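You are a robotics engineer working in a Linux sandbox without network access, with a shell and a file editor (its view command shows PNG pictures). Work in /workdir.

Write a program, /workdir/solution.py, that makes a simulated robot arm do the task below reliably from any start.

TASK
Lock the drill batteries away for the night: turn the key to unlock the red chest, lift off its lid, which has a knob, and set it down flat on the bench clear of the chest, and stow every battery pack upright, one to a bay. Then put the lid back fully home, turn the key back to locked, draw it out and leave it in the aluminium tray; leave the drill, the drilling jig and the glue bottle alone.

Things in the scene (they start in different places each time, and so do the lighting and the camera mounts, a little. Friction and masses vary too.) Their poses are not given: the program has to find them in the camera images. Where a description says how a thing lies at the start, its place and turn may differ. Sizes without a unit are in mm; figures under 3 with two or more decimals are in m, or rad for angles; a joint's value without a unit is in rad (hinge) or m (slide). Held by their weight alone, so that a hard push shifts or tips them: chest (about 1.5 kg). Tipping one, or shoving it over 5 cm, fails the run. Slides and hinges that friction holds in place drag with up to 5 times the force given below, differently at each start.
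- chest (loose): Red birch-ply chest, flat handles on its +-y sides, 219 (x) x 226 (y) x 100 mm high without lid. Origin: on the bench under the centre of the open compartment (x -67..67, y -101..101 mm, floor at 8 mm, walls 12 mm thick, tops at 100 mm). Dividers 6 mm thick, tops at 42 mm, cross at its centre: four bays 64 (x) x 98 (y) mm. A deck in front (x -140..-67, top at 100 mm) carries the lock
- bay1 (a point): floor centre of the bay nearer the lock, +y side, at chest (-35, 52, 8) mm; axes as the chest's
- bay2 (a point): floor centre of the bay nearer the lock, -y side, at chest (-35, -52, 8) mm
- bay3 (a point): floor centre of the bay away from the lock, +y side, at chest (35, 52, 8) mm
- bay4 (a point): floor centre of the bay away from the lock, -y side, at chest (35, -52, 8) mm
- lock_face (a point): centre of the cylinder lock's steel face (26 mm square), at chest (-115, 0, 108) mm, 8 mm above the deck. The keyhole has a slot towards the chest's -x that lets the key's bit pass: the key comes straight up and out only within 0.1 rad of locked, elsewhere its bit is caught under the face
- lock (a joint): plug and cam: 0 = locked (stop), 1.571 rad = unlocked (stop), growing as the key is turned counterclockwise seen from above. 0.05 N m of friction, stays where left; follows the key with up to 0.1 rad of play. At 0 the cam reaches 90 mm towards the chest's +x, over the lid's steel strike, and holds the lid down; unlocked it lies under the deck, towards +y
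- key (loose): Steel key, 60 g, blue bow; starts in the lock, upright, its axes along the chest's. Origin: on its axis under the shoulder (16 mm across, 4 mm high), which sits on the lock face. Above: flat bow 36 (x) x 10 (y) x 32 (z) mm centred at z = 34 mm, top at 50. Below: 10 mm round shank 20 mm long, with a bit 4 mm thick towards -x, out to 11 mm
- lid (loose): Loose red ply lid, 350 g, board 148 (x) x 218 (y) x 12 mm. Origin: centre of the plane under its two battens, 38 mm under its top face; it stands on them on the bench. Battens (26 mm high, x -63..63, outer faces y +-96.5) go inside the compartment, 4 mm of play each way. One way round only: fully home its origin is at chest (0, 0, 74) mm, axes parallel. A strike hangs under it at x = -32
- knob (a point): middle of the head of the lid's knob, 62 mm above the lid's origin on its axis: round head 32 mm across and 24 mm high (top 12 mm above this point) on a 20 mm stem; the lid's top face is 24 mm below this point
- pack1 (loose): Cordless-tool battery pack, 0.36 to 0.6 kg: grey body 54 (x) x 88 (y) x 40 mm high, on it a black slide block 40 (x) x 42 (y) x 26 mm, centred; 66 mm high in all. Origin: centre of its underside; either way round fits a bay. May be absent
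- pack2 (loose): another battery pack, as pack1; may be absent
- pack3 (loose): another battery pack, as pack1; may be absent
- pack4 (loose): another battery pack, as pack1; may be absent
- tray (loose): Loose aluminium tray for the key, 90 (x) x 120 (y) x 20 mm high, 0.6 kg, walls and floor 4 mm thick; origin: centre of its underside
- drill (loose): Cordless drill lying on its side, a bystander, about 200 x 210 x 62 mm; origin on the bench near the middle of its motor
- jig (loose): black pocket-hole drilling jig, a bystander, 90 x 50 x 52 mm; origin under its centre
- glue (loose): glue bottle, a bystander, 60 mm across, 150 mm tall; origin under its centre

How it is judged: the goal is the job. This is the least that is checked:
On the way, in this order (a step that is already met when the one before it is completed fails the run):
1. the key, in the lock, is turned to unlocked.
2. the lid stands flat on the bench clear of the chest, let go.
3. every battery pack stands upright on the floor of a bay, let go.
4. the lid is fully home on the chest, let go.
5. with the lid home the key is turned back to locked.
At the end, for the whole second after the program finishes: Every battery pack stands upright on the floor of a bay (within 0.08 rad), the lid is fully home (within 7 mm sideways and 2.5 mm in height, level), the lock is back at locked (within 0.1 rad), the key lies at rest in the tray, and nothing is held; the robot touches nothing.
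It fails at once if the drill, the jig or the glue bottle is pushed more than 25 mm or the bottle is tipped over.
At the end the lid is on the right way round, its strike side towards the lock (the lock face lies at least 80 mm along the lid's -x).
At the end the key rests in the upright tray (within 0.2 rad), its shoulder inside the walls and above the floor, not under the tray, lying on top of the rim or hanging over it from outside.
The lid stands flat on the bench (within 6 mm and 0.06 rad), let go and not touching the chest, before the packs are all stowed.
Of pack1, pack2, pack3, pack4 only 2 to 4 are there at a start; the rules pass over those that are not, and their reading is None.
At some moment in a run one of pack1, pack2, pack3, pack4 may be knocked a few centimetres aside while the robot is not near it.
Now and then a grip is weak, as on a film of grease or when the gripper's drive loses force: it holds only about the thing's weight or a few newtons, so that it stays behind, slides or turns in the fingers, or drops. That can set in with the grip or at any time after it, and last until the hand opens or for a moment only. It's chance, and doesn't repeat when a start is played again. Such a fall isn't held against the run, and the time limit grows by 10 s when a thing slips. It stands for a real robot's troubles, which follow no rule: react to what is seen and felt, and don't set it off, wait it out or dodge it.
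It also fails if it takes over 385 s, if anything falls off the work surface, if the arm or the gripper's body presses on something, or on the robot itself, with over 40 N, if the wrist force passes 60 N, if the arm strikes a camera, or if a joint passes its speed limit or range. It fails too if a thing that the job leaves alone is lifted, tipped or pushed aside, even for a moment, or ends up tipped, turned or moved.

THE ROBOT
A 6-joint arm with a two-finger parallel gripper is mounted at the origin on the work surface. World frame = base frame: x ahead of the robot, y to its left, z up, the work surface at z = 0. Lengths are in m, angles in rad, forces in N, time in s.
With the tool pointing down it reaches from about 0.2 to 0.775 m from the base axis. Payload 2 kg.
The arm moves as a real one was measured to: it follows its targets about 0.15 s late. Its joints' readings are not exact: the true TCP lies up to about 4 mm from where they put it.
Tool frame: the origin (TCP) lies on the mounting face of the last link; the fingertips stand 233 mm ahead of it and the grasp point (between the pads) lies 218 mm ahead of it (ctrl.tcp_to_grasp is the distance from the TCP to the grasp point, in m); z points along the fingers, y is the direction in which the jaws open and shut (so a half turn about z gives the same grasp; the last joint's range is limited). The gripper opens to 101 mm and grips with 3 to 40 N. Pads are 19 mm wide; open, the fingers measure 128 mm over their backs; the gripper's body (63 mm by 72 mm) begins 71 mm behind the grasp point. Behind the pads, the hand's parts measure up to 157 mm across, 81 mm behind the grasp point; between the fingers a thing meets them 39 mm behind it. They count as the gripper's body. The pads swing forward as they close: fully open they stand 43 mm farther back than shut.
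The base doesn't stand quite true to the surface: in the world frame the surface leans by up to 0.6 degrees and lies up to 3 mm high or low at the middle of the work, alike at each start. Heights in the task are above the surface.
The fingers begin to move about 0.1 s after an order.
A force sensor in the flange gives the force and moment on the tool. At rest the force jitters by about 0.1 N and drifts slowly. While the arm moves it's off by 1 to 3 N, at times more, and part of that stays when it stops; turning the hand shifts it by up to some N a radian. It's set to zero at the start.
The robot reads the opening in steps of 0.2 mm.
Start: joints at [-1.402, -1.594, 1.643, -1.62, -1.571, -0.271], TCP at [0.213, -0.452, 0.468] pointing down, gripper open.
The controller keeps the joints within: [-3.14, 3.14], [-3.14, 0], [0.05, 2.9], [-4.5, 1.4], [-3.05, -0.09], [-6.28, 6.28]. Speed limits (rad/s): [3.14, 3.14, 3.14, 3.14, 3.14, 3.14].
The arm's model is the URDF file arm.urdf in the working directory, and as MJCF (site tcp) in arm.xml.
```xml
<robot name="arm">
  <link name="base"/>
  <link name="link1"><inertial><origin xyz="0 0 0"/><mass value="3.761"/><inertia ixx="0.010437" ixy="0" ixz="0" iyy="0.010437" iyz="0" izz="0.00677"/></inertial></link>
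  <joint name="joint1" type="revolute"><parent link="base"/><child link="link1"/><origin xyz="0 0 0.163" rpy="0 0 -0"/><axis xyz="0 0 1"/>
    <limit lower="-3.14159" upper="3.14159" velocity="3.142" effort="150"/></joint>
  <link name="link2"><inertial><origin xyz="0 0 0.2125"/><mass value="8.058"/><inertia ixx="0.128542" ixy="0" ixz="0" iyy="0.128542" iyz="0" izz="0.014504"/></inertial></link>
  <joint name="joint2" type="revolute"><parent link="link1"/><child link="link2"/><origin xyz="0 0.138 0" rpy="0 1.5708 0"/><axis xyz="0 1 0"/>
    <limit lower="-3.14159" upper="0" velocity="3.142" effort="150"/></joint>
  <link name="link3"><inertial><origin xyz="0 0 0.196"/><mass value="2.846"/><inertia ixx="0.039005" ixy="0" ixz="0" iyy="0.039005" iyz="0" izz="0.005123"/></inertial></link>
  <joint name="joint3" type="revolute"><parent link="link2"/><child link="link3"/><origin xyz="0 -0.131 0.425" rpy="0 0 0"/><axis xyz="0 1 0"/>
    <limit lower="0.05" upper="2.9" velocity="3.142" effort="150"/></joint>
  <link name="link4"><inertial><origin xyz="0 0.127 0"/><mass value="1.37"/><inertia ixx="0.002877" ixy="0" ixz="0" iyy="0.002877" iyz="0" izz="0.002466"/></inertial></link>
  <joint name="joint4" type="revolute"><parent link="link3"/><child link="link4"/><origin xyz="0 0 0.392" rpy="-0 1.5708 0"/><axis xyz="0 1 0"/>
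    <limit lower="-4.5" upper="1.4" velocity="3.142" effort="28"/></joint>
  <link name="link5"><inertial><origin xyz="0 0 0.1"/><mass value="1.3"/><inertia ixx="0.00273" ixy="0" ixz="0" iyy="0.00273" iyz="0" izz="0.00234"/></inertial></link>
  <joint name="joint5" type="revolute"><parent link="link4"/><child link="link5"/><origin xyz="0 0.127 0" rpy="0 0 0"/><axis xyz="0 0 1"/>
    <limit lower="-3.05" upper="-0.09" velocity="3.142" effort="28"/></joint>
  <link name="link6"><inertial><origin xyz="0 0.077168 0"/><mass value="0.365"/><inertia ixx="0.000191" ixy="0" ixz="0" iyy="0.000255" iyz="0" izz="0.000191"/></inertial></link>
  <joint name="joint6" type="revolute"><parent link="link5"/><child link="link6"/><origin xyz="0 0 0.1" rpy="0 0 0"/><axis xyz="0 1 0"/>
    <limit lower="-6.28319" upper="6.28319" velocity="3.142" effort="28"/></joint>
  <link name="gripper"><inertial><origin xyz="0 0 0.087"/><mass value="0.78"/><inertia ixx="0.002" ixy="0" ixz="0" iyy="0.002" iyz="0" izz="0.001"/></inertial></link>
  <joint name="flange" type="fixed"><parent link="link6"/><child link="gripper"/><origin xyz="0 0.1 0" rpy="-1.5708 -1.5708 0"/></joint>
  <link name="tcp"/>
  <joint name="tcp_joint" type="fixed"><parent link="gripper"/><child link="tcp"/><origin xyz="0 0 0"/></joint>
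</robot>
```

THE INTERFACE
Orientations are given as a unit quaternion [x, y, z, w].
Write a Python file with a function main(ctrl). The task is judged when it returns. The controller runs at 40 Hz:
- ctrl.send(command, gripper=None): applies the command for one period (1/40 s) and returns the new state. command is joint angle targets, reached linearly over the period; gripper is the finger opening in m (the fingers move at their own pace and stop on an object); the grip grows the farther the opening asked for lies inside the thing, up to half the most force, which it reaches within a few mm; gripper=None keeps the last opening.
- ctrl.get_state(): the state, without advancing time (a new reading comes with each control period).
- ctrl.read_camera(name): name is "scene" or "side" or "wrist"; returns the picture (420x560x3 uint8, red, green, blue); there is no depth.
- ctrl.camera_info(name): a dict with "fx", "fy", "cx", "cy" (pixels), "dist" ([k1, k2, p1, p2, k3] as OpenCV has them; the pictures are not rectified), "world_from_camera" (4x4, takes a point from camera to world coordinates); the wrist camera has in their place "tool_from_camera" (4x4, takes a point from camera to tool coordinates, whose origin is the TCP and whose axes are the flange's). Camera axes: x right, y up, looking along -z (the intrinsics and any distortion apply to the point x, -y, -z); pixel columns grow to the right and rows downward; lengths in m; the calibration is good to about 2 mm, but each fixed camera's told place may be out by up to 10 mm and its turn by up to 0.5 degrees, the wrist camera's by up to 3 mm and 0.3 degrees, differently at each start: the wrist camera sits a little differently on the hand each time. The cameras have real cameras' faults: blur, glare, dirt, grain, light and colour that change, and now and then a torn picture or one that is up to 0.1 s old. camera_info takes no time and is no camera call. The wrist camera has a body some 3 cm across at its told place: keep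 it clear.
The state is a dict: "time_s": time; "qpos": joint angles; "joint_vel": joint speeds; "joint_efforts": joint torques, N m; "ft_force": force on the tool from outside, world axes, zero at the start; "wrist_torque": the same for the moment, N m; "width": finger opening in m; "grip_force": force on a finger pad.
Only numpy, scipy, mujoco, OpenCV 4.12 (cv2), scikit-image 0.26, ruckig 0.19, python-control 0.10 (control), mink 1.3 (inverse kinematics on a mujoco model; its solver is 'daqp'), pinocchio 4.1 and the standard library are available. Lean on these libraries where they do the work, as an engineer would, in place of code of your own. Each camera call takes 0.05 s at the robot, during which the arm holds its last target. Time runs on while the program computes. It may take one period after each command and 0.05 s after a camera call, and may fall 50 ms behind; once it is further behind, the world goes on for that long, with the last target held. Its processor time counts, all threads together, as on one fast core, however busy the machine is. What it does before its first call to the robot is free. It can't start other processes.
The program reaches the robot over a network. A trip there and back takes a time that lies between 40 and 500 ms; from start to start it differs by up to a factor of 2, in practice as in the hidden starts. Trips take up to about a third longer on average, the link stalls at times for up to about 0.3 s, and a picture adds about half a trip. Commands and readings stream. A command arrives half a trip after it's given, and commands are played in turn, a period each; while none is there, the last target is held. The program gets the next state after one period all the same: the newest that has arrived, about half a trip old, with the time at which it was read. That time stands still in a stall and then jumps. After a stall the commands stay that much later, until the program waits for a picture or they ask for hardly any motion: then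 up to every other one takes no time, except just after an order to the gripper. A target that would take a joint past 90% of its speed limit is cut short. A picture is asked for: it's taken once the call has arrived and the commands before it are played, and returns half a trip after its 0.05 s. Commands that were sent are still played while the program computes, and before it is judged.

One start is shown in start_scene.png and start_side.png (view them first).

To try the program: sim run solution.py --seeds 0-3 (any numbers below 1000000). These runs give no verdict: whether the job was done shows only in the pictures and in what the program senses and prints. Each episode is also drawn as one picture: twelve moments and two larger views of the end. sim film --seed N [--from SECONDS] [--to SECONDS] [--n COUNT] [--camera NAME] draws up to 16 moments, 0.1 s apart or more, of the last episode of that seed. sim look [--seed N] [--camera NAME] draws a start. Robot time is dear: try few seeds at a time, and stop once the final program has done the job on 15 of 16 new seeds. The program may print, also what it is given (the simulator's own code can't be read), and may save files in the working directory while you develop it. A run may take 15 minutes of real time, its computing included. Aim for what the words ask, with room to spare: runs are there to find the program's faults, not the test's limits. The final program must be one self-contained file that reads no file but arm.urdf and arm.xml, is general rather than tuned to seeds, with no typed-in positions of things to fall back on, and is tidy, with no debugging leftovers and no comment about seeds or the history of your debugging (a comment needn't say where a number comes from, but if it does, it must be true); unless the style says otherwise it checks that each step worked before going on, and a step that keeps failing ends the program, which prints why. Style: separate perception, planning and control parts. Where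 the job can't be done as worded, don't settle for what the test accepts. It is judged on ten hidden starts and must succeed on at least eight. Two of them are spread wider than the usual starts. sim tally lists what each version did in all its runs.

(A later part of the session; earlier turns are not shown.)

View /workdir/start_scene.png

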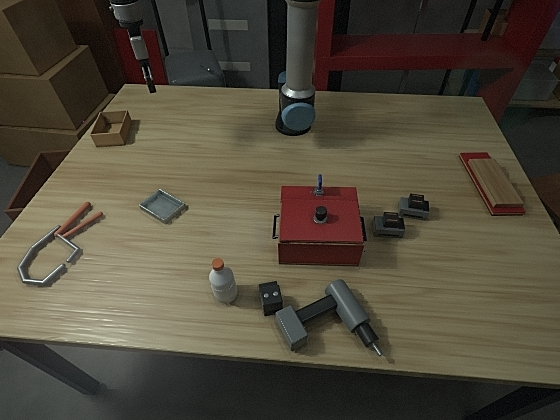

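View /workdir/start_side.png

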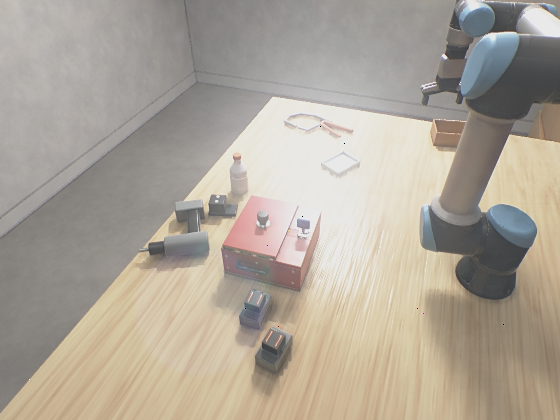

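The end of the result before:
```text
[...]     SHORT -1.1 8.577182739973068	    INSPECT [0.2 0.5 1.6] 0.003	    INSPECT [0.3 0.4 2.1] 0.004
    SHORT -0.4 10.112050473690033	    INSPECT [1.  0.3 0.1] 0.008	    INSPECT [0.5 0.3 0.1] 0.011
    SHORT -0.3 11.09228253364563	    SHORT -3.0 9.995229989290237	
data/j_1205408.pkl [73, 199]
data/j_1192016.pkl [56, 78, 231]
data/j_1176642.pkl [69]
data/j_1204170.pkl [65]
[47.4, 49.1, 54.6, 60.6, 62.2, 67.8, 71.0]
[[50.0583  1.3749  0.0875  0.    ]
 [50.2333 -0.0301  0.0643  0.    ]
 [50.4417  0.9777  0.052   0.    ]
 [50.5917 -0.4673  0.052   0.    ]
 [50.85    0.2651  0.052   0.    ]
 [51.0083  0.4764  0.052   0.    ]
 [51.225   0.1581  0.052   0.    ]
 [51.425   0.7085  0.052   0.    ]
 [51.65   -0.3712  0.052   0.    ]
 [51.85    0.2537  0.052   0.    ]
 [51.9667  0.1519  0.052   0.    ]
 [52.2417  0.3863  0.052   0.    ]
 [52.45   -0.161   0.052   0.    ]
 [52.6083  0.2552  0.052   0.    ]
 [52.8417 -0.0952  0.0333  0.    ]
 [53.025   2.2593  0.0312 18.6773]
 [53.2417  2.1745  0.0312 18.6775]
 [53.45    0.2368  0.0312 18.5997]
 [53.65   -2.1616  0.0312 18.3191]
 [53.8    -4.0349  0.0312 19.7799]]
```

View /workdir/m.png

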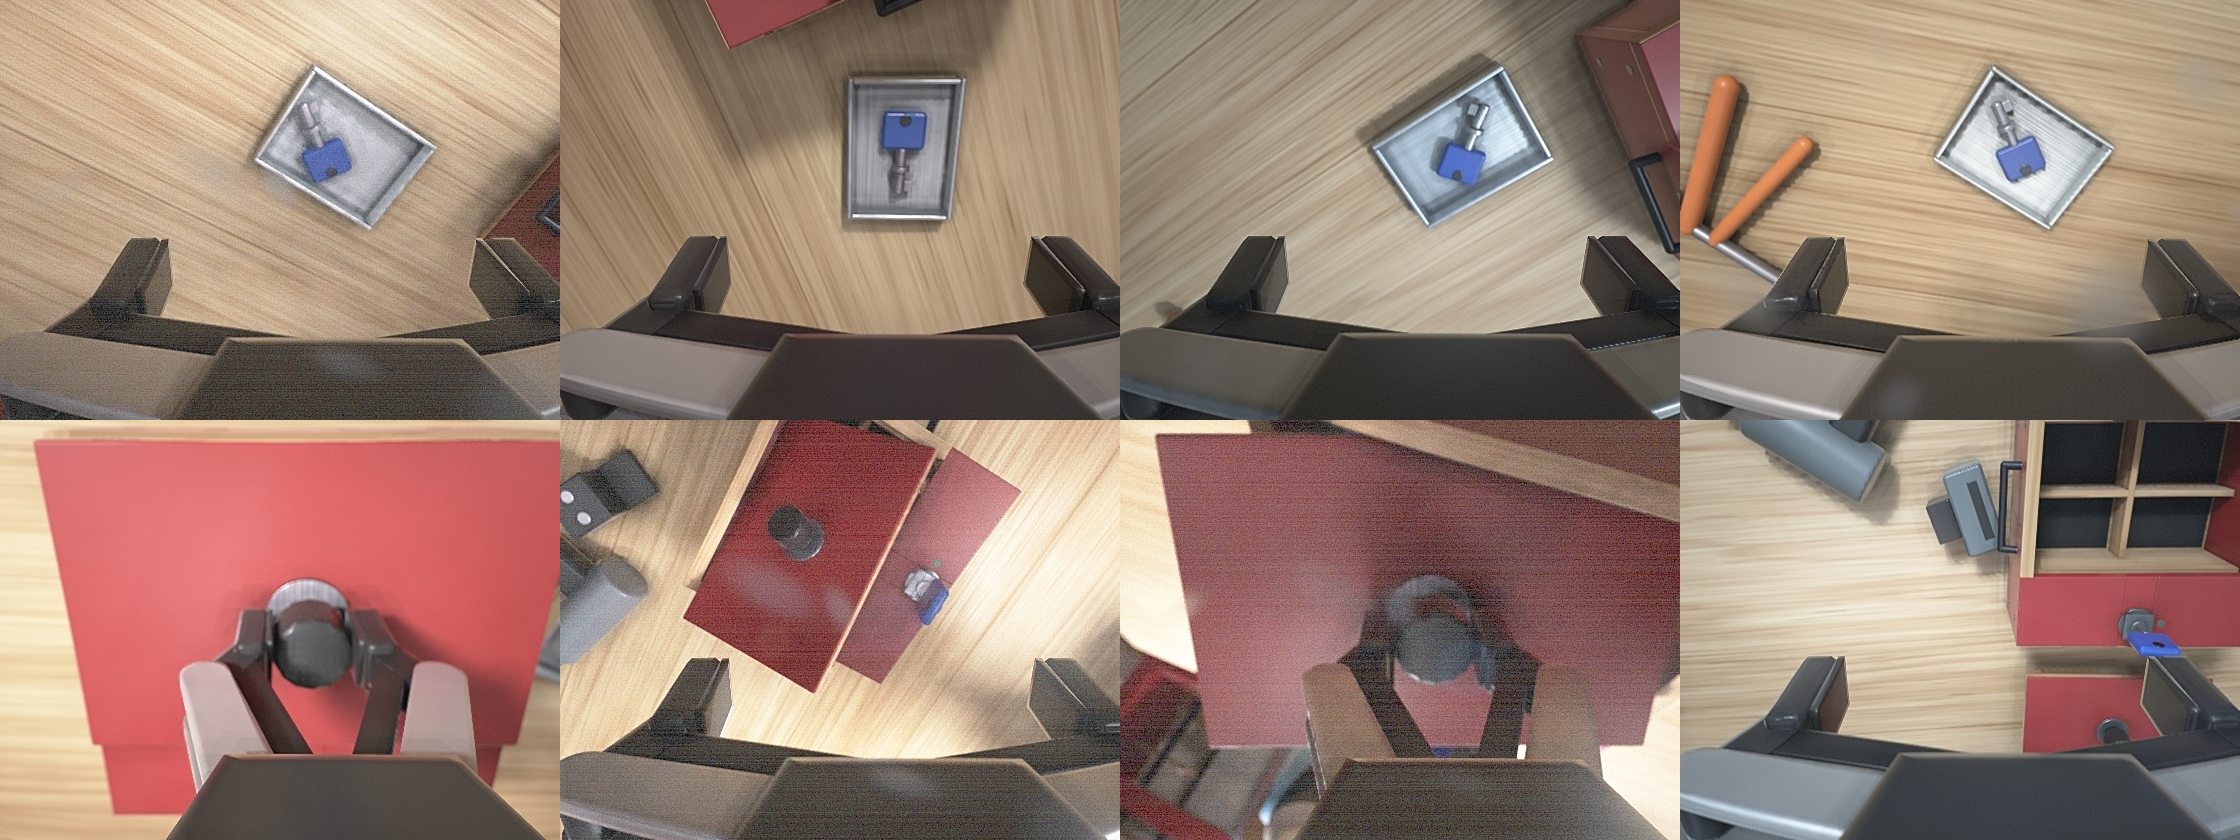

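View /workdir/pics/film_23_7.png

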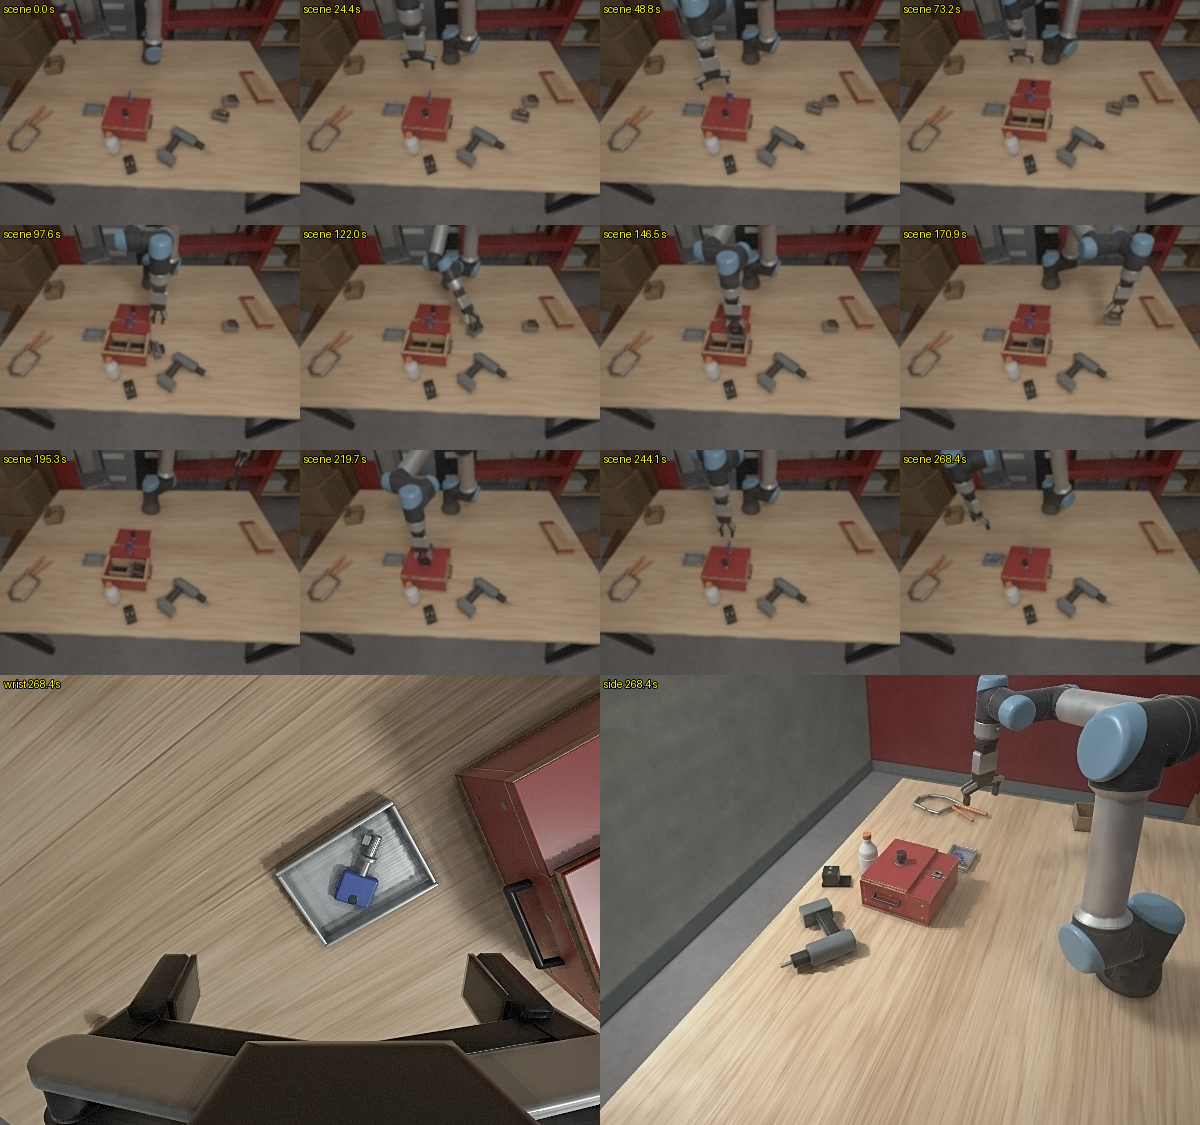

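```bash
cd /workdir; python - <<'E'
from ed import Ed
import re
d=Ed('d_ctrl.py')
d.cut('    def plan(self','        stretch = 1.0','''    def either_way(self, hand):
        """The hand frame or its half turn: the nearer one, unless that winds the wrist up too far."""
        def cost(option):
            turn = wrap(yaw_of(option) - yaw_of(self.hand))
            wrist = np.arctan2(option[1, 3], option[0, 3]) - (self.q[0] - self.q[5] + turn)
            return abs(turn) + 10 * max(abs(wrist) - WRIST_AT_GRASP, 0)

        return min(hand, hand @ frame(yaw=np.pi), key=cost)

    def plan(self, goals, pace, in_the_open):
        """Joint targets through the goals. In the open the hand may turn the long way to unwind."""
        points = [to_coordinates(self.hand, self.q[0] - self.q[5])]
        for goal in goals:
            point = to_coordinates(goal, points[-1][3])
            wrist = np.arctan2(point[1], point[0]) - point[3]
            vertical = gap(point, points[-1]) < 0.04 and abs(point[3] - points[-1][3]) < 0.1
            if in_the_open and not vertical and abs(wrist) > WRIST_IN_TRANSIT:
                point[3] += 2 * np.pi * np.sign(wrist)
            points.append(point)
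''')
d.sub('JOINT_SPEED = 2.3\n','JOINT_SPEED = 2.3\nWRIST_AT_GRASP = 3.8  # leaves the last joint room to turn the key\nWRIST_IN_TRANSIT = 5.6\n')
d.sub('limit=22.0, gripping=False):','limit=22.0, gripping=False, in_the_open=False):').sub('self.plan(goals, pace), stop','self.plan(goals, pace, in_the_open), stop')
d.cut('        start, goals = self.hand, []','    def feel','''        start = self.hand
        if gap(start[:, 3], goal[:, 3]) < 0.02 and abs(wrap(yaw_of(start) - yaw_of(goal))) < 0.4:
            return self.move(goal)
        over_start, over_goal = (raised(T, max(0.0, CRUISE_HEIGHT - T[2, 3])) for T in (start, goal))
        self.move(over_start, *detour_round_base(over_start, over_goal), over_goal, goal, in_the_open=True)

''')
d.sub('''        length, turn = np.linalg.norm(change[:3]), np.linalg.norm(change[3:])
''','''        length, turn = np.linalg.norm(change[:3]), np.linalg.norm(change[3:])
        if length + turn < 1e-4:
            continue
''').sub('np.arange(1, np.ceil(end / PERIOD) + 1) * PERIOD','np.arange(1, np.ceil(end / PERIOD) + 2) * PERIOD')
d.sub('''        self.opening = FULL_OPENING
''','''        self.opening = FULL_OPENING
        self.closed_on_something = False
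''').sub('''    def release(self, opening):
''','''    def release(self, opening):
        self.closed_on_something = False
''').sub('''{force:.0f} N")
''','''{force:.0f} N")
        self.closed_on_something = True
''').sub('''        return self.state["grip_force"] > 0.3''','''        """Whether what the fingers closed on is still between them."""
        return self.closed_on_something and (self.state["grip_force"] > 0.3 or self.width > self.opening + 0.002)''')

c=Ed('c_plan.py')
c.cut('def key_rests','def pack_rests','''def key_rests(tray):
    """Key frames just above the tray's floor: lying along it, or leaning so as to topple along it.

    The bow is always rolled well over, as square on its edge it would stay balanced."""
    def rolls(angle):
        return angle, -angle, np.pi + angle, np.pi - angle

    rests = []
    for way in (np.pi / 2, -np.pi / 2):
        along = tray @ frame(UP * TRAY_FLOOR, way)
        for roll, height in [(roll, 0.022) for roll in rolls(0.75)] + [(np.pi / 2, 0.012), (-np.pi / 2, 0.012)]:
            rests.append(along @ turned([0, np.pi / 2, 0], [-0.016, 0, height]) @ frame(yaw=roll))
        for lean, roll in itertools.product((0.75, 0.55, 0.35), rolls(1.0)):
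            rests.append(along @ turned([0, lean, 0], [-0.036, 0, 0.010]) @ frame(UP * 0.020, roll))
    return rests


def plan_key_release(tray, in_hand, opening, hand_now, obstacles, bystanders):
    """(hand frame, key frame) pairs for leaving the key: flattest key, then camera uppermost, first."""
    options = [(rest @ inverse(in_hand), rest) for rest in key_rests(tray)]
    options = [(hand, rest) for hand, rest in options
               if tilt_of(hand) < MOST_LEAN and hand_room(hand, [opening], obstacles) > 0.003
               and hand_room(hand, [opening], bystanders) > 0.015]
    return sorted(options, key=lambda option: -tilt_of(option[1]) - 0.1 * option[0][2, 0]
                  + 0.01 * angle_between(option[0], hand_now))


def plan_key_grasp(key, hand_now, obstacles):
    """(hand frame, size) pairs for a loose key, the most upright hand first."""
    options = grasps_on(key, [(BOW, 0, 0.036), (BOW, 1, 0.010)], KEY.solids, obstacles)
    return sorted(options, key=lambda option: tilt_of(option[0]) + 0.02 * angle_between(option[0], hand_now))


def plan_pack_grasp(pack, hand_now, obstacles):
    """(hand frame, size) pairs for a pack that lies anyhow, those from nearest its top first."""
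    grips = [(UP * 0.055, 1, 0.042), (UP * 0.055, 0, 0.040), (UP * 0.02, 0, 0.054), (UP * 0.02, 2, 0.040)]
    return sorted(grasps_on(pack, grips, PACK.solids, obstacles),
                  key=lambda option: tilt_of(inverse(pack) @ option[0]) + 0.3 * tilt_of(option[0])
                  + 0.02 * angle_between(option[0], hand_now))


''')
c.t=c.t[:c.t.index('def pack_rests')]+'''def plan_pack_rest(spot, pack, grasp, size, obstacles):
    """(hand frame, pack frame) pairs for setting a pack down at a spot, upright if the lean allows."""
    lying = [frame()] + [turned([0, way * np.pi / 2, 0], [-way * 0.03, 0, 0.027]) for way in (1, -1)]
    lying += [turned([way * np.pi / 2, 0, 0], [0, way * 0.03, 0.044]) for way in (1, -1)]
    rests = [spot @ frame(yaw=yaw) @ rest for rest in lying for yaw in np.arange(8) * np.pi / 4]
    options = [(rest @ inverse(pack) @ grasp, rest) for rest in rests]
    options = [(hand, rest) for hand, rest in options
               if tilt_of(hand) < MOST_LEAN + 0.05 and hand_room(hand, [size + SPARE], obstacles) > 0.004]
    return sorted(options, key=lambda option: tilt_of(option[1]) + 0.1 * angle_between(option[0], grasp))


'''
c.sub('own_boxes, obstacles, spare):','own_boxes, obstacles):').sub('size + spare]','size + SPARE]').sub('CRUISE_HEIGHT = 0.2\n','CRUISE_HEIGHT = 0.2\nSPARE = 0.012  # how much wider than a fallen thing the fingers open\n')
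c.cut('def nearer_half_turn','def between','')

j=Ed('e_job.py')
j.t=re.sub(r'\n *if fit is not None:\n *print\("HUNTPACK.*','',j.t)
j.t=re.sub(r'\n *print\("[A-Z]{3,}".*','',j.t); j.save()
j.sub('yaw_of(nearer_half_turn(frame(yaw=yaw), self.robot.hand))','yaw_of(self.robot.either_way(frame(target, yaw)))')
j.sub('nearer_half_turn(self.chest @ frame(LOCK_FACE + BOW, angle), self.robot.hand)','self.robot.either_way(self.chest @ frame(LOCK_FACE + BOW, angle))')
j.sub('nearer_half_turn(self.chest, self.robot.hand)','self.robot.either_way(self.chest)')
j.sub('nearer_half_turn(pack @ frame(PACK_GRASP), self.robot.hand)','self.robot.either_way(pack @ frame(PACK_GRASP))')
j.sub('goal = nearer_half_turn(self.chest @ frame(bay), pack)','goal = self.robot.either_way(self.chest @ frame(bay + PACK_GRASP)) @ self.load.in_hand')
j.sub('self.robot.move(*route, pace=LADEN, gripping=True)','self.robot.move(*route, pace=LADEN, gripping=True, in_the_open=True)')
j.sub('pack_count = [], {}, 0','pack_count = [], {}, FEWEST_PACKS').sub('TRIES = 6\n','TRIES = 6\nFEWEST_PACKS = 2\n')
j.sub('''        if robot.gripping:
            robot.ease()
            robot.wait(0.5)
            if self.load:
                robot.feel([(max(self.underside() - self.floor, 0.0) + 0.004, 0.012)])
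            robot.release(robot.width + 0.008)
''','''        if robot.gripping and self.load:
            robot.ease()
            robot.wait(0.5)
            try:
                robot.feel([(max(self.underside() - self.floor, 0.0) + 0.008, 0.01)], gripping=True)
            except Failure as failure:
                self.note(f"while putting it down: {failure}")
        if robot.closed_on_something:
            robot.release(robot.width + 0.008)
''')
j.cut('    def follow_chest','    def best_hand','''    def follow_chest(self, views, shape):
        """Update the chest's place, which a touch may have changed a little; say whether it was seen."""
        hiders = [(LID, self.lid)] + [(PACK, pack) for pack in self.stowed.values()]
        guesses = [self.chest @ frame([x, y, 0]) for x in (0, 0.012, -0.012) for y in (0, 0.012, -0.012)]
        fit = best_fit(shape, guesses, ON_PLANE, views, hiders, enough=0.6)
        if fit.support > 0.4:
            self.chest = levelled(fit.frame)
        return fit.support > 0.4

''')
j.sub('''            self.follow_chest([view], OPEN_CHEST)
            self.stowed.update(find_stowed(view, self.chest))
            if len(self.stowed) >= expected:
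                break
''','''            seen = self.follow_chest([view], OPEN_CHEST)
            self.stowed.update(find_stowed(view, self.chest))
            if seen and len(self.stowed) >= expected:
                return
        if not seen:
            raise Failure("the chest's edges do not match the pictures")
''')
j.cut('    def see_key_in_lock','    def grip_bow','''    def sees_key_in_lock(self):
        """Look at the lock from above; if the key stands in it, note its angle."""
        self.robot.open(0.04)
        view = self.look(self.robot.either_way(self.chest @ frame(LOCK_FACE + BOW + UP * 0.08, self.key_angle)))
        self.follow_chest([view], SHUT_CHEST)
        angle = measure_key_angle(view, self.chest)
        if angle is not None:
            self.key_angle = angle
        return angle is not None

    def see_key_in_lock(self):
        if not self.sees_key_in_lock():
            raise Failure("the key is not to be seen in the lock")

''')
j.sub('width > 0.013 or','width > 0.0105 or')
j.sub('''        if gap(robot.hand[:, 3], apply(self.chest, LOCK_FACE)) > 0.01 or robot.opening < 0.03:
''','''        if gap(robot.hand[:, 3], apply(self.chest, LOCK_FACE)) > 0.01 or robot.width < 0.03:
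''')
j.sub('''        return all(abs(x) < 0.041 and abs(y) < 0.056 and z < TRAY_TOP for x, y, z in (shoulder, bow))''','''        highest = TRAY_TOP + (0.004 if lies_flat(key) else 0.0)
        return all(abs(x) < 0.041 and abs(y) < 0.056 and z < highest for x, y, z in (shoulder, bow))''')
j.cut('    def pick_loose_key','    def drag_key','''    def pick_loose_key(self, key):
        obstacles = self.obstacles(but=KEY, hollow=True)
        flat = lies_flat(key)
        key = laid_flat(key) if flat else key
        options = plan_key_grasp(key, self.robot.hand, obstacles)
        if flat and not options:
            self.drag_key(*self.best_hand(plan_drag(key, obstacles)))
            raise Failure("the key had to be drawn into the open first")
        self.pick(KEY, key, *self.best_hand(options), SPARE, by_touch=flat)

''')
j.sub('''        if self.key_last_at is None:
            self.draw_key()
''','''        if self.key_last_at is None or (gap(self.key_last_at, apply(self.chest, LOCK_FACE)) < 0.05
                                        and self.sees_key_in_lock()):
            self.draw_key()
''')
j.cut('        obstacles = self.obstacles(but=KEY, hollow=True)\n        bystanders','        self.carry(rest)','''        opening = min(self.load.size + 0.026, 0.048)
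        _, rest = self.best_hand(plan_key_release(self.tray, self.load.in_hand, opening, robot.hand,
                                                  self.obstacles(but=KEY, hollow=True), self.bystanders()))
''')
j.cut('    def obstacles','    def look(','''    def bystanders(self):
        return [(np.eye(4), [ARM_BASE, *self.clutter])] + [(self.glue, [GLUE_BLOCK])] * (self.glue is not None)

    def obstacles(self, but=None, hollow=False):
        """Everything but the thing of shape `but`. Hollow: chest and tray as walls, and the bench too."""
        chest = list(OPEN_CHEST.solids) if hollow else [CHEST_BLOCK]
        things = [(self.chest, chest + HANDLES + [KEY_IN_LOCK] * (but is not KEY)),
                  (self.tray, TRAY.solids if hollow else [TRAY_BLOCK])]
        things += [(pack, PACK.solids) for pack in [*self.packs, *self.stowed.values()]]
        things += [(self.lid, LID_BLOCKS)] * (but is not LID)
        things += [(frame(UP * (self.floor - 0.003)), [BENCH_TOP])] * hollow
        return things + self.bystanders()

''')
j.cut('    def pick_lid','    def lid_is_aside','''    def pick_lid(self):
        robot = self.robot
        level = tilt_of(self.lid) < 0.03
        lid = levelled(self.lid) if level else self.lid
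        grasp = robot.either_way(lid @ frame(KNOB - UP * 0.003))
        obstacles = self.obstacles(but=LID, hollow=True)
        options = [(grasp @ frame(yaw=yaw),) for yaw in (0, np.pi, np.pi / 2, -np.pi / 2)]
        grasp, = self.best_hand([option for option in options if hand_room(*option, [0.052], obstacles) > 0.002])
        self.pick(LID, lid, grasp, 0.032, 0.02)
        if self.test_lift() and level:
            raise Failure("it slid in the fingers")

''')
j.sub('''        """Lift the load a little and see that it came along."""
        self.robot.move(raised(self.robot.hand, 0.012), pace=CAREFUL, gripping=True)
        if self.inspect():
            raise Failure("it slid in the fingers")
''','''        """Lift the load a little; say whether it slipped in the fingers."""
        self.robot.move(raised(self.robot.hand, 0.012), pace=CAREFUL, gripping=True)
        if self.load.force_without - self.robot.force()[2] > HEAVIEST:
            raise Failure("something holds it down")
        return self.inspect()
''')
j.sub('''    in_hand: np.ndarray

''','''    in_hand: np.ndarray
    force_without: float = 0.0

''').sub('''        robot.grip(size)
        self.load = Load(shape, size, inverse(grasp) @ thing)''','''        force_without = robot.force()[2]
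        robot.grip(size)
        self.load = Load(shape, size, inverse(grasp) @ thing, force_without)''').sub('CREEP = 0.0025\n','CREEP = 0.0025\nHEAVIEST = 10.0  # more than a pack or the lid weighs\n')
j.sub('''        self.test_lift()
        self.packs = others''','''        if self.test_lift():
            raise Failure("it slid in the fingers")
        self.packs = others''')
j.cut('        grips = [(UP * 0.055','        self.carry(rest)\n        self.lower(rest, 0.005)','''        grasp, size = self.best_hand(plan_pack_grasp(pack, self.robot.hand, obstacles))
        spot = self.free_spot(60, 60, 0.0, pack[:3, 3], None)
        _, rest = self.best_hand(plan_pack_rest(spot, pack, grasp, size, obstacles))
        self.pick(PACK, pack, grasp, size, SPARE)
''')
p=Ed('b_perc.py').sub('def laid_flat','''def lies_flat(key):
    return abs(key[2, 1]) > 0.8


def laid_flat''')
E
sh build.sh; python -m pyflakes solution.py 2>/dev/null; grep -n "nearer_half\|print(" solution.py; sed -n '/^# The job/,$p' solution.py
```

```text
1445:        print(f"{self.robot.time:5.1f} s  {text}")
2016:        print(f"Stopped: {failure}")
# The job
# ======================================================================================

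TRIES = 6
FEWEST_PACKS = 2
CHEST_MIDDLE = np.array([-0.03, 0.0, CHEST_TOP])
CREEP = 0.0025
HEAVIEST = 10.0  # more than a pack or the lid weighs
KEY_OVERTURN = 0.34  # takes up the lock's play and the give of the fingers
PACK_GRASP = UP * 0.057


@dataclass
class Load:
    """A thing in the hand: its shape, its width between the pads, and its frame in the hand's."""
    shape: Shape
    size: float
    in_hand: np.ndarray
    force_without: float = 0.0

    def hand_for(self, goal):
        return goal @ inverse(self.in_hand)


class Job:
    """What is known of the scene, and the steps that change it."""

    def __init__(self, robot):
        self.robot = robot
        self.chest = self.lid = self.tray = self.glue = self.bare_bench = None
        self.clutter = []
        self.packs, self.stowed, self.pack_count = [], {}, FEWEST_PACKS
        self.pack_last_at = None
        self.key_angle = 0.0
        self.key_last_at = None
        self.load = None

    def run(self):
        self.attempt("survey the bench", self.survey)
        self.attempt("measure the chest", self.calibrate)
        self.attempt("unlock the chest", lambda: self.turn_key(UNLOCKED))
        self.attempt("set the lid aside", self.set_lid_aside)
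        self.attempt("look into the chest", self.see_bays)
        while self.attempt("count the packs", self.packs_remain):
            self.attempt("stow a pack", self.stow_pack)
        self.attempt("put the lid home", self.put_lid_home)
        self.attempt("measure the tray", self.see_tray)
        self.attempt("lock the chest", lambda: self.turn_key(0.0))
        self.attempt("leave the key in the tray", self.leave_key)

    def note(self, text):
        print(f"{self.robot.time:5.1f} s  {text}")

    def attempt(self, what, step):
        for _ in range(TRIES):
            try:
                result = step()
                self.note(f"done: {what}")
                return result
            except Failure as failure:
                reason = failure
                self.note(f"failed to {what}: {reason}")
                self.back_off()
        raise Failure(f"could not {what} in {TRIES} tries: {reason}")

    def back_off(self):
        """Put down whatever is still held, right where it is, and draw the hand up."""
        robot = self.robot
        if robot.gripping and self.load:
            robot.ease()
            robot.wait(0.5)
            try:
                robot.feel([(max(self.underside() - self.floor, 0.0) + 0.008, 0.01)], gripping=True)
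            except Failure as failure:
                self.note(f"while putting it down: {failure}")
        if robot.closed_on_something:
            robot.release(robot.width + 0.008)
        self.let_go()
        self.withdraw()

    def withdraw(self):
        hand = self.robot.hand
        if tilt_of(hand) > 0.02:
            self.robot.move(*retreat(hand), limit=30.0)
        elif hand[2, 3] < CRUISE_HEIGHT - 0.001:
            self.robot.move(raised(hand, CRUISE_HEIGHT - hand[2, 3]), limit=30.0)

    # ---- knowledge of the scene ------------------------------------------------------

    @property
    def floor(self):
        return 0.0 if self.chest is None else self.chest[2, 3]

    def bystanders(self):
        return [(np.eye(4), [ARM_BASE, *self.clutter])] + [(self.glue, [GLUE_BLOCK])] * (self.glue is not None)

    def obstacles(self, but=None, hollow=False):
        """Everything but the thing of shape `but`. Hollow: chest and tray as walls, and the bench too."""
        chest = list(OPEN_CHEST.solids) if hollow else [CHEST_BLOCK]
        things = [(self.chest, chest + HANDLES + [KEY_IN_LOCK] * (but is not KEY)),
                  (self.tray, TRAY.solids if hollow else [TRAY_BLOCK])]
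        things += [(pack, PACK.solids) for pack in [*self.packs, *self.stowed.values()]]
        things += [(self.lid, LID_BLOCKS)] * (but is not LID)
        things += [(frame(UP * (self.floor - 0.003)), [BENCH_TOP])] * hollow
        return things + self.bystanders()

    def look(self, hand):
        self.robot.travel(self.robot.kinematics.within_reach(hand))
        return self.robot.picture()

    def look_twice(self, target, yaw, height):
        """Two pictures from places side by side, which between them show how high things are."""
        yaw = yaw_of(self.robot.either_way(frame(target, yaw)))
        self.withdraw()
        self.robot.open(FULL_OPENING)
        return [self.look(look_pose(target, yaw, height, aside)) for aside in (-0.04, 0.04)]

    def look_around(self, target):
        """Pictures of a place from three sides."""
        self.withdraw()
        self.robot.open(FULL_OPENING)
        target = np.array([*target[:2], self.floor + 0.06])
        first = yaw_of(self.robot.hand)
        return [self.look(look_pose(target, first + k * 2.1, 0.27)) for k in range(3)]

    def survey(self):
        fixed = [self.robot.picture(name) for name in ("scene", "side")]
        views = [self.look(hand) for hand in survey_poses((-55, 0, 55), (45, 15, -15, -45))]
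        guess = find_chest(views + fixed)
        chest, lid = fit_shapes([Fit(SHUT_CHEST, guess, LEVEL), Fit(LID, guess @ frame(LID_HOME), LEVEL)],
                                views, reaches=(14, 10, 7, 5, 3, 2))
        self.chest, self.lid = levelled(chest.frame), levelled(lid.frame)
        self.tray = find_tray(views, self.floor)
        self.packs = find_packs(views, self.floor)
        self.glue = find_glue(views + fixed)
        self.bare_bench = find_bare_bench(views + fixed, self.floor)
        self.clutter = []
        self.clutter = find_clutter(self.bare_bench, self.obstacles())

    def calibrate(self):
        """See the chest from all four sides: that fixes both it and the wrist camera's mount."""
        first = round(wrap(yaw_of(self.robot.hand) - yaw_of(self.chest)) / (np.pi / 2))
        views = [self.look(look_pose(apply(self.chest, CHEST_MIDDLE),
                                     yaw_of(self.chest) + (first + k) * np.pi / 2, height))
                 for k, height in enumerate((0.22, 0.14, 0.22, 0.14))]
        camera = self.robot.cameras["wrist"]
        told = camera.mount
        fits = fit_shapes([Fit(SHUT_CHEST, self.chest, LEVEL), Fit(LID, self.lid, LEVEL)], views,
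                          reaches=(14, 10, 7, 5, 3, 3, 2), calibrate=True)
        if min(fit.support for fit in fits) < 0.5:
            camera.mount = told
            self.survey()
            raise Failure("the chest's edges do not match the pictures")
        self.chest, self.lid = (levelled(fit.frame) for fit in fits)

    def follow_chest(self, views, shape):
        """Update the chest's place, which a touch may have changed a little; say whether it was seen."""
        hiders = [(LID, self.lid)] + [(PACK, pack) for pack in self.stowed.values()]
        guesses = [self.chest @ frame([x, y, 0]) for x in (0, 0.012, -0.012) for y in (0, 0.012, -0.012)]
        fit = best_fit(shape, guesses, ON_PLANE, views, hiders, enough=0.6)
        if fit.support > 0.4:
            self.chest = levelled(fit.frame)
        return fit.support > 0.4

    def best_hand(self, options):
        """The first of (hand frame, ...) options that the arm reaches, also from above."""
        reaches = self.robot.kinematics.reaches
        for option in options:
            if all(reaches(hand) for hand in [option[0], raised(option[0], 0.12), *retreat(option[0])]):
                return option
        raise Failure("the hand does not fit there")

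    # ---- picking up and setting down -------------------------------------------------

    def underside(self):
        outline = np.vstack([corners(solid) for solid in self.load.shape.solids])
        return apply(self.robot.hand @ self.load.in_hand, outline)[:, 2].min()

    def height_over(self, goal):
        return (self.robot.hand @ self.load.in_hand)[2, 3] - goal[2, 3]

    def let_go(self):
        """Note where the load left the hand."""
        if self.load:
            where = self.robot.hand @ self.load.in_hand
            if self.load.shape is LID:
                self.lid = where
            elif self.load.shape is PACK:
                self.pack_last_at = where[:3, 3]
            else:
                self.key_last_at = where[:3, 3]
        self.load = None

    def pick(self, shape, thing, grasp, size, spare, by_touch=False):
        """Grip a thing. By touch, the fingertips first feel for the surface that it lies on."""
        robot = self.robot
        robot.open(size + spare)
        robot.travel(grasp @ frame(UP * 0.05))
        robot.await_fingers()
        if by_touch:
            swing = pad_setback(size + spare) - pad_setback(size)
            robot.move(raised(grasp, 0.003), pace=CAREFUL, limit=8.0)
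            if robot.feel([(0.011 + swing, CREEP)]):
                robot.move(raised(robot.hand, swing + 0.0015), pace=CAREFUL)
            else:
                robot.move(grasp, pace=CAREFUL)
        else:
            robot.move(grasp, pace=CAREFUL, limit=8.0)
        force_without = robot.force()[2]
        robot.grip(size)
        self.load = Load(shape, size, inverse(grasp) @ thing, force_without)

    def test_lift(self):
        """Lift the load a little; say whether it slipped in the fingers."""
        self.robot.move(raised(self.robot.hand, 0.012), pace=CAREFUL, gripping=True)
        if self.load.force_without - self.robot.force()[2] > HEAVIEST:
            raise Failure("something holds it down")
        return self.inspect()

    def inspect(self):
        """Look at the load, note where it now is in the hand, and say whether it has slipped."""
        load = self.load
        for _ in range(2):
            seen = measure_in_hand(self.robot.picture(), load.shape, load.in_hand)
            if not self.robot.gripping:
                raise Failure("it slipped out of the fingers")
            if seen is not None:
                break
        else:
            raise Failure("it is not to be made out in the hand")
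        shift = seen[:3, 3] - load.in_hand[:3, 3]
        slipped = (np.hypot(*shift[:2]) > 0.003 or not -0.003 < shift[2] < 0.007
                   or angle_between(seen, load.in_hand) > (0.045 if load.shape is LID else 0.07))
        if slipped:
            load.in_hand = seen
        return slipped

    def carry(self, goal):
        """Bring the load to a place above its goal frame."""
        load = self.load
        vias = [apply(self.chest, [x, y, 0]) for x in (0.0, 0.04) for y in (0.16, -0.16)]
        outline = apply(load.in_hand, surface_points(load.shape.solids, 0.025))
        start, route = self.robot.hand, []
        way_up = apply(start, outline) + np.arange(0, 0.08, 0.02)[:, None, None] * UP
        if self.underside() < self.floor + 0.03 and distances(way_up, [(self.chest, HANDLES)]).min() < 0:
            side = np.sign(apply(inverse(self.chest), start[:3, 3])[1])
            start = frame(0.035 * side * self.chest[:3, 1] + 0.003 * UP) @ start
            route.append(start)
        route += plan_carry(start, load.hand_for(goal), np.vstack([outline, hand_points(load.size)]),
                            self.obstacles(but=load.shape), vias, self.floor)
        self.robot.move(*route, pace=LADEN, gripping=True, in_the_open=True)

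    def line_up(self, goal, least_height):
        """Look at the load and, if it has slipped, move the hand so that it hangs true again."""
        if self.inspect():
            self.note("it has moved in the fingers")
            hand = self.load.hand_for(raised(goal, max(self.height_over(goal), least_height)))
            if tilt_of(hand) > 0.4:
                raise Failure("it hangs too crooked")
            self.robot.move(hand, pace=CAREFUL, gripping=True)

    def lower(self, goal, doubt, ledges=()):
        """Lower the load until it touches, slowly where it might; say whether it reached the goal.

        `doubt` is how far off the goal's height may be; ledges are heights at which it could catch.
        There is a halt just before the fingers could strike the load if it had dropped, and the grip
        is eased only from there, where a slip does no more than set it down."""
        robot, load = self.robot, self.load
        top = max(apply(load.in_hand, corners(solid))[:, 2].max() for solid in load.shape.solids)
        halt = top + FINGERTIP - GRASP_POINT - pad_setback(load.size) + 0.002

        def legs_to(end, speed):
            height, legs = self.height_over(goal), []
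            for ledge in ledges:
                if end < ledge < height:
                    legs += [(max(height - ledge - 0.003, 0.0), speed), (min(height - ledge, 0.003) + 0.003, 0.01)]
                    height = ledge - 0.003
            return legs + [(max(height - end, 0.0), speed)]

        if self.height_over(goal) < halt + 0.003 or not robot.feel(legs_to(halt, 0.06), gripping=True):
            robot.ease()
            robot.feel(legs_to(doubt + 0.005, 0.03) + [(0.005, 0.012), (2 * doubt + 0.003, CREEP)], gripping=True)
        return self.height_over(goal) < doubt + 0.008

    def put_down(self, spare=0.007):
        self.robot.release(self.load.size + spare)
        self.let_go()

    def insert(self, goal, ledges):
        """Set the load down into the chest; if it catches, try again a little to one side."""
        clear = ledges[0] + 0.014
        for shift in ([0, 0], [0.003, 0], [-0.003, 0], [0, 0.003], [0, -0.003]):
            aim = goal @ frame([*shift, 0])
            if any(shift):
                self.note("it caught on the way in")
                self.robot.open(self.load.size - 0.012)
                self.robot.move(raised(self.robot.hand, clear - self.height_over(goal)),
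                                self.load.hand_for(raised(aim, clear)), pace=CAREFUL, gripping=True)
            self.line_up(aim, clear)
            if self.lower(aim, 0.003, ledges):
                return self.put_down()
        raise Failure("it does not go in")

    # ---- the key ---------------------------------------------------------------------

    def sees_key_in_lock(self):
        """Look at the lock from above; if the key stands in it, note its angle."""
        self.robot.open(0.04)
        view = self.look(self.robot.either_way(self.chest @ frame(LOCK_FACE + BOW + UP * 0.08, self.key_angle)))
        self.follow_chest([view], SHUT_CHEST)
        angle = measure_key_angle(view, self.chest)
        if angle is not None:
            self.key_angle = angle
        return angle is not None

    def see_key_in_lock(self):
        if not self.sees_key_in_lock():
            raise Failure("the key is not to be seen in the lock")

    def grip_bow(self, angle):
        grasp = self.robot.either_way(self.chest @ frame(LOCK_FACE + BOW, angle))
        self.robot.move(raised(grasp, 0.04), grasp, pace=CAREFUL, limit=8.0)
        self.robot.grip(0.010)
        return grasp

    def turn_key(self, goal):
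        """Turn the key on past the goal, until the lock's stop twists back harder than its friction."""
        robot = self.robot
        way = 1 if goal == UNLOCKED else -1
        self.see_key_in_lock()
        grasp = self.grip_bow(self.key_angle)
        robot.move(grasp @ frame(yaw=goal + way * KEY_OVERTURN - self.key_angle), pace=CAREFUL, limit=28.0)
        self.key_angle = goal
        loaded, width = robot.torque()[2], robot.width
        robot.release(0.04)
        torque = way * (robot.torque(3)[2] - loaded)
        self.see_key_in_lock()
        if torque < 0.26 or width > 0.0105 or abs(self.key_angle - goal) > 0.25:
            raise Failure(f"no stop was felt ({torque:.2f} N m); the key stands at {self.key_angle:.2f} rad")

    def draw_key(self):
        robot = self.robot
        if gap(robot.hand[:, 3], apply(self.chest, LOCK_FACE)) > 0.01 or robot.width < 0.03:
            self.see_key_in_lock()
        grasp = self.grip_bow(0.0)
        if robot.feel([(-0.004, 0.004), (-0.018, 0.03), (-0.036, 0.08)], push=8.0):
            robot.move(grasp, pace=CAREFUL)
            robot.release(0.04)
            self.turn_key(0.0)
            raise Failure("the key was caught in the lock")
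        self.load = Load(KEY, 0.010, inverse(grasp) @ self.chest @ frame(LOCK_FACE))

    def find_loose_key(self, views):
        obstacles = self.obstacles(but=KEY, hollow=True)
        fit = hunt_key(views, self.key_last_at, 0.2, self.floor, obstacles)
        if fit is None:
            views = [self.look(hand) for hand in survey_poses((-55, -15, 25), (15, -15, -45))]
            self.key_last_at = find_blue_spot(views, self.floor)
            raise Failure("the key is not where it was let go")
        self.key_last_at = apply(fit.frame, BOW)
        return fit.frame

    def key_is_in_tray(self, key):
        in_tray = inverse(self.tray) @ key
        shoulder, bow = in_tray[:3, 3], apply(in_tray, BOW)
        highest = TRAY_TOP + (0.004 if lies_flat(key) else 0.0)
        return all(abs(x) < 0.041 and abs(y) < 0.056 and z < highest for x, y, z in (shoulder, bow))

    def pick_loose_key(self, key):
        obstacles = self.obstacles(but=KEY, hollow=True)
        flat = lies_flat(key)
        key = laid_flat(key) if flat else key
        options = plan_key_grasp(key, self.robot.hand, obstacles)
        if flat and not options:
            self.drag_key(*self.best_hand(plan_drag(key, obstacles)))
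            raise Failure("the key had to be drawn into the open first")
        self.pick(KEY, key, *self.best_hand(options), SPARE, by_touch=flat)

    def drag_key(self, hand, shift):
        """Press lightly on the bow with the shut fingers and slide the key along."""
        robot = self.robot
        robot.open(0.0)
        robot.travel(raised(hand, 0.04))
        robot.await_fingers()
        robot.move(raised(hand, 0.008), pace=CAREFUL, limit=8.0)
        if robot.feel([(0.02, CREEP)], push=5.0):
            robot.move(frame(shift - 0.0003 * UP) @ robot.hand, pace=Pace(0.03, 0.3, 0.5), limit=25.0)
            self.key_last_at = self.key_last_at + shift

    def see_tray(self):
        views = self.look_twice(self.tray[:3, 3], yaw_of(self.robot.hand), 0.2)
        fit = fit_shape(TRAY, self.tray, LEVEL, views, reaches=(14, 10, 7, 5, 3, 2))
        if fit.support < 0.4:
            self.tray = find_tray(views, self.floor)
            raise Failure("the tray has moved")
        self.tray = levelled(fit.frame)

    def leave_key(self):
        robot = self.robot
        if self.key_last_at is None or (gap(self.key_last_at, apply(self.chest, LOCK_FACE)) < 0.05
                                        and self.sees_key_in_lock()):
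            self.draw_key()
        else:
            key = self.find_loose_key(self.look_around(self.key_last_at))
            if self.key_is_in_tray(key):
                return
            self.pick_loose_key(key)
        opening = min(self.load.size + 0.026, 0.048)
        _, rest = self.best_hand(plan_key_release(self.tray, self.load.in_hand, opening, robot.hand,
                                                  self.obstacles(but=KEY, hollow=True), self.bystanders()))
        self.carry(rest)
        self.lower(rest, 0.0)
        self.put_down(opening - self.load.size)
        key = self.find_loose_key(self.look_twice(self.tray[:3, 3], yaw_of(robot.hand), 0.2))
        if not self.key_is_in_tray(key):
            raise Failure("the key does not lie in the tray")

    # ---- the lid ---------------------------------------------------------------------

    def see_lid(self):
        """Measure the lid where it should be, or else search for it. Returns the views."""
        views = self.look_twice(apply(self.lid, UP * LID_TOP), yaw_of(self.lid), 0.17)
        fit = fit_shape(LID, self.lid, FREE, views, reaches=(14, 10, 7, 5, 3, 2))
        if fit.support < (0.55 if np.linalg.norm((fit.frame - self.lid)[:3, 3]) < 0.006 else 0.75):
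            views = self.look_around(self.lid[:3, 3])
            fit = hunt_lid(views, self.lid, self.floor, self.obstacles(but=LID, hollow=True))
            if fit.support < 0.55:
                raise Failure("the lid is not to be found")
        self.lid = fit.frame
        if gap(self.lid[:, 3], self.chest[:, 3]) < 0.06:
            self.follow_chest(views, SHUT_CHEST)

    def pick_lid(self):
        robot = self.robot
        level = tilt_of(self.lid) < 0.03
        lid = levelled(self.lid) if level else self.lid
        grasp = robot.either_way(lid @ frame(KNOB - UP * 0.003))
        obstacles = self.obstacles(but=LID, hollow=True)
        options = [(grasp @ frame(yaw=yaw),) for yaw in (0, np.pi, np.pi / 2, -np.pi / 2)]
        grasp, = self.best_hand([option for option in options if hand_room(*option, [0.052], obstacles) > 0.002])
        self.pick(LID, lid, grasp, 0.032, 0.02)
        if self.test_lift() and level:
            raise Failure("it slid in the fingers")

    def lid_is_aside(self):
        outline = apply(self.lid, surface_points(LID_BLOCKS[:1]))
        return (tilt_of(self.lid) < 0.045 and abs(self.lid[2, 3] - self.floor) < 0.012
                and distances(outline, [(self.chest, [CHEST_BLOCK, *HANDLES])]).min() > 0.015
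                and distances(outline, [(pack, PACK.solids) for pack in self.packs]).min() > 0.015)

    def lid_is_home(self):
        offset = inverse(self.chest @ frame(LID_HOME)) @ self.lid
        return (np.abs(offset[:2, 3]).max() < 0.0055 and abs(offset[2, 3]) < 0.004
                and tilt_of(offset) < 0.045 and abs(yaw_of(offset)) < 0.1)

    def free_spot(self, half_x, half_y, yaw, near, but):
        round_packs = [(pack, [box(70, 80, (0, 66))]) for pack in self.packs]
        outline = surface_points([box(half_x, half_y, 0)], 0.03)
        spot = choose_spot(outline, yaw, near, self.bare_bench, self.obstacles(but) + round_packs, 0.06)
        return raised(spot, self.floor)

    def set_lid_aside(self):
        self.see_lid()
        if not self.lid_is_aside():
            spot = self.free_spot(76, 109, yaw_of(self.chest), self.chest[:3, 3], LID)
            self.pick_lid()
            self.carry(spot)
            self.line_up(spot, 0.03)
            self.lower(spot, 0.004)
            self.put_down(0.012)
            self.see_lid()
        if not self.lid_is_aside():
            raise Failure("the lid does not stand flat and clear of the chest")

    def put_lid_home(self):
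        self.see_lid()
        if not self.lid_is_home():
            self.pick_lid()
            home = self.chest @ frame(LID_HOME)
            self.carry(home)
            self.insert(home, [CHEST_TOP - LID_HOME[2]])
            self.see_lid()
        if not self.lid_is_home():
            raise Failure("the lid is not fully home")

    # ---- the packs -------------------------------------------------------------------

    def see_bays(self, expected=0):
        """Look into the chest and note the packs that stand in its bays; from two sides if need be."""
        yaw = yaw_of(self.robot.either_way(self.chest))
        self.withdraw()
        self.robot.open(FULL_OPENING)
        for side in (0, np.pi):
            view = self.look(look_pose(apply(self.chest, [-0.01, 0, CHEST_TOP]), yaw + side, 0.17))
            seen = self.follow_chest([view], OPEN_CHEST)
            self.stowed.update(find_stowed(view, self.chest))
            if seen and len(self.stowed) >= expected:
                return
        if not seen:
            raise Failure("the chest's edges do not match the pictures")

    def sweep_for_packs(self):
        views = [self.look(hand) for hand in survey_poses((), (-30, 0, 30, 58)) + survey_poses((40, -10), ())]
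        self.packs = [pack for pack in find_packs(views, self.floor)
                      if distances(pack[:3, 3], [(self.chest, [CHEST_BLOCK])]) > 0.01]

    def packs_remain(self):
        if len(self.stowed) < len(BAYS) and not self.packs:
            self.sweep_for_packs()
        self.pack_count = min(max(self.pack_count, len(self.stowed) + len(self.packs)), len(BAYS))
        return len(self.stowed) < self.pack_count

    def measure_pack(self, expected):
        """Look closely at an upright pack on the bench, which may have been knocked aside."""
        others = [pack for pack in self.packs if pack is not expected]
        for _ in range(3):
            views = self.look_twice(apply(expected, UP * PACK_TOP), yaw_of(expected), 0.15)
            grid = Grid.around(expected[:3, 3], 0.13, 0.0015)
            tops = [top for view in views for _, top in find_pack_tops(view, grid, self.floor + PACK_TOP)
                    if all(gap(top[:, 3], pack[:, 3]) > 0.03 for pack in others)
                    and distances(top[:3, 3], [(self.chest, [CHEST_BLOCK])]) > 0.01]
            tops.sort(key=lambda top: gap(top[:, 3], expected[:, 3]))
            fit = best_fit(PACK, tops, LEVEL, views, enough=0.7)
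            if fit is None:
                break
            centred = gap(fit.frame[:, 3], expected[:, 3]) < 0.03
            expected = levelled(fit.frame)
            if centred and fit.support > 0.6 and abs(expected[2, 3] - self.floor) < 0.013:
                return expected
            if centred:
                break
        return None

    def recover_pack(self):
        """Find the pack that went astray and get it standing upright on the bench."""
        views = self.look_around(self.pack_last_at)
        hiders = [(OPEN_CHEST, self.chest), (LID, self.lid)]
        hiders += [(PACK, pack) for pack in [*self.packs, *self.stowed.values()]]
        fit = hunt_pack(views, self.pack_last_at, self.floor, self.obstacles(hollow=True), hiders)
        if fit is None or fit.support < 0.4:
            self.sweep_for_packs()
            if len(self.packs) + len(self.stowed) >= self.pack_count:
                self.pack_last_at = None
            raise Failure("a pack is missing")
        pack, bay = fit.frame, bay_of(fit.frame, self.chest)
        self.pack_last_at = apply(pack, PACK.centre)
        if bay is not None:
            self.stowed[bay] = pack
        elif tilt_of(pack) < 0.1 and abs(pack[2, 3] - self.floor) < 0.013:
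            self.packs.append(levelled(pack))
        else:
            pack = self.shift_pack(pack)
            if tilt_of(pack) > 0.1:
                return self.recover_pack()
            self.packs.append(levelled(pack))
        self.pack_last_at = None

    def shift_pack(self, pack):
        """Move a pack to a free spot, turning it as near to upright as the hand's lean allows."""
        obstacles = self.obstacles(hollow=True)
        grasp, size = self.best_hand(plan_pack_grasp(pack, self.robot.hand, obstacles))
        spot = self.free_spot(60, 60, 0.0, pack[:3, 3], None)
        _, rest = self.best_hand(plan_pack_rest(spot, pack, grasp, size, obstacles))
        self.pick(PACK, pack, grasp, size, SPARE)
        self.carry(rest)
        self.lower(rest, 0.005)
        self.put_down(0.012)
        self.withdraw()
        return rest

    def stow_pack(self):
        """Get one more pack into a bay."""
        before = len(self.stowed)
        if self.pack_last_at is not None:
            if len(self.stowed) + len(self.packs) < self.pack_count:
                self.see_bays()
            if len(self.stowed) + len(self.packs) < self.pack_count:
                self.recover_pack()
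            self.pack_last_at = None
            if len(self.stowed) > before:
                return
        if not self.packs:
            self.sweep_for_packs()
            raise Failure("a pack is missing")
        expected = min(self.packs, key=lambda pack: gap(pack[:, 3], self.chest[:, 3]))
        pack = self.measure_pack(expected)
        others = [other for other in self.packs if other is not expected]
        if pack is None:
            self.packs, self.pack_last_at = others, expected[:3, 3]
            raise Failure("no pack stands where one stood")
        self.packs = others
        grasp = self.robot.either_way(pack @ frame(PACK_GRASP))
        grasps = [hand for hand in (grasp, grasp @ frame(yaw=np.pi)) if hand_room(hand, [0.058], self.obstacles()) > 0]
        if not grasps:
            self.pack_last_at = pack[:3, 3]
            self.packs.append(self.shift_pack(pack))
            raise Failure("the pack had to be moved into the open first")
        self.packs = others + [pack]
        self.pick(PACK, pack, grasps[0], 0.042, 0.016)
        if self.test_lift():
            raise Failure("it slid in the fingers")
        self.packs = others
        empty = [k for k in range(len(BAYS)) if k not in self.stowed]
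        bay = BAYS[choose_bay(empty, self.pack_count - before, apply(inverse(self.chest), pack[:3, 3]))]
        goal = self.robot.either_way(self.chest @ frame(bay + PACK_GRASP)) @ self.load.in_hand
        self.carry(goal)
        try:
            self.insert(goal, [CHEST_TOP - bay[2], DIVIDER_TOP - bay[2]])
        except Failure:
            if self.robot.gripping:
                self.carry(pack)
            raise
        self.see_bays(before + 1)
        if len(self.stowed) <= before:
            raise Failure("the pack does not stand in its bay")
        self.pack_last_at = None


def main(ctrl):
    try:
        Job(Robot(ctrl)).run()
    except Failure as failure:
        print(f"Stopped: {failure}")
```

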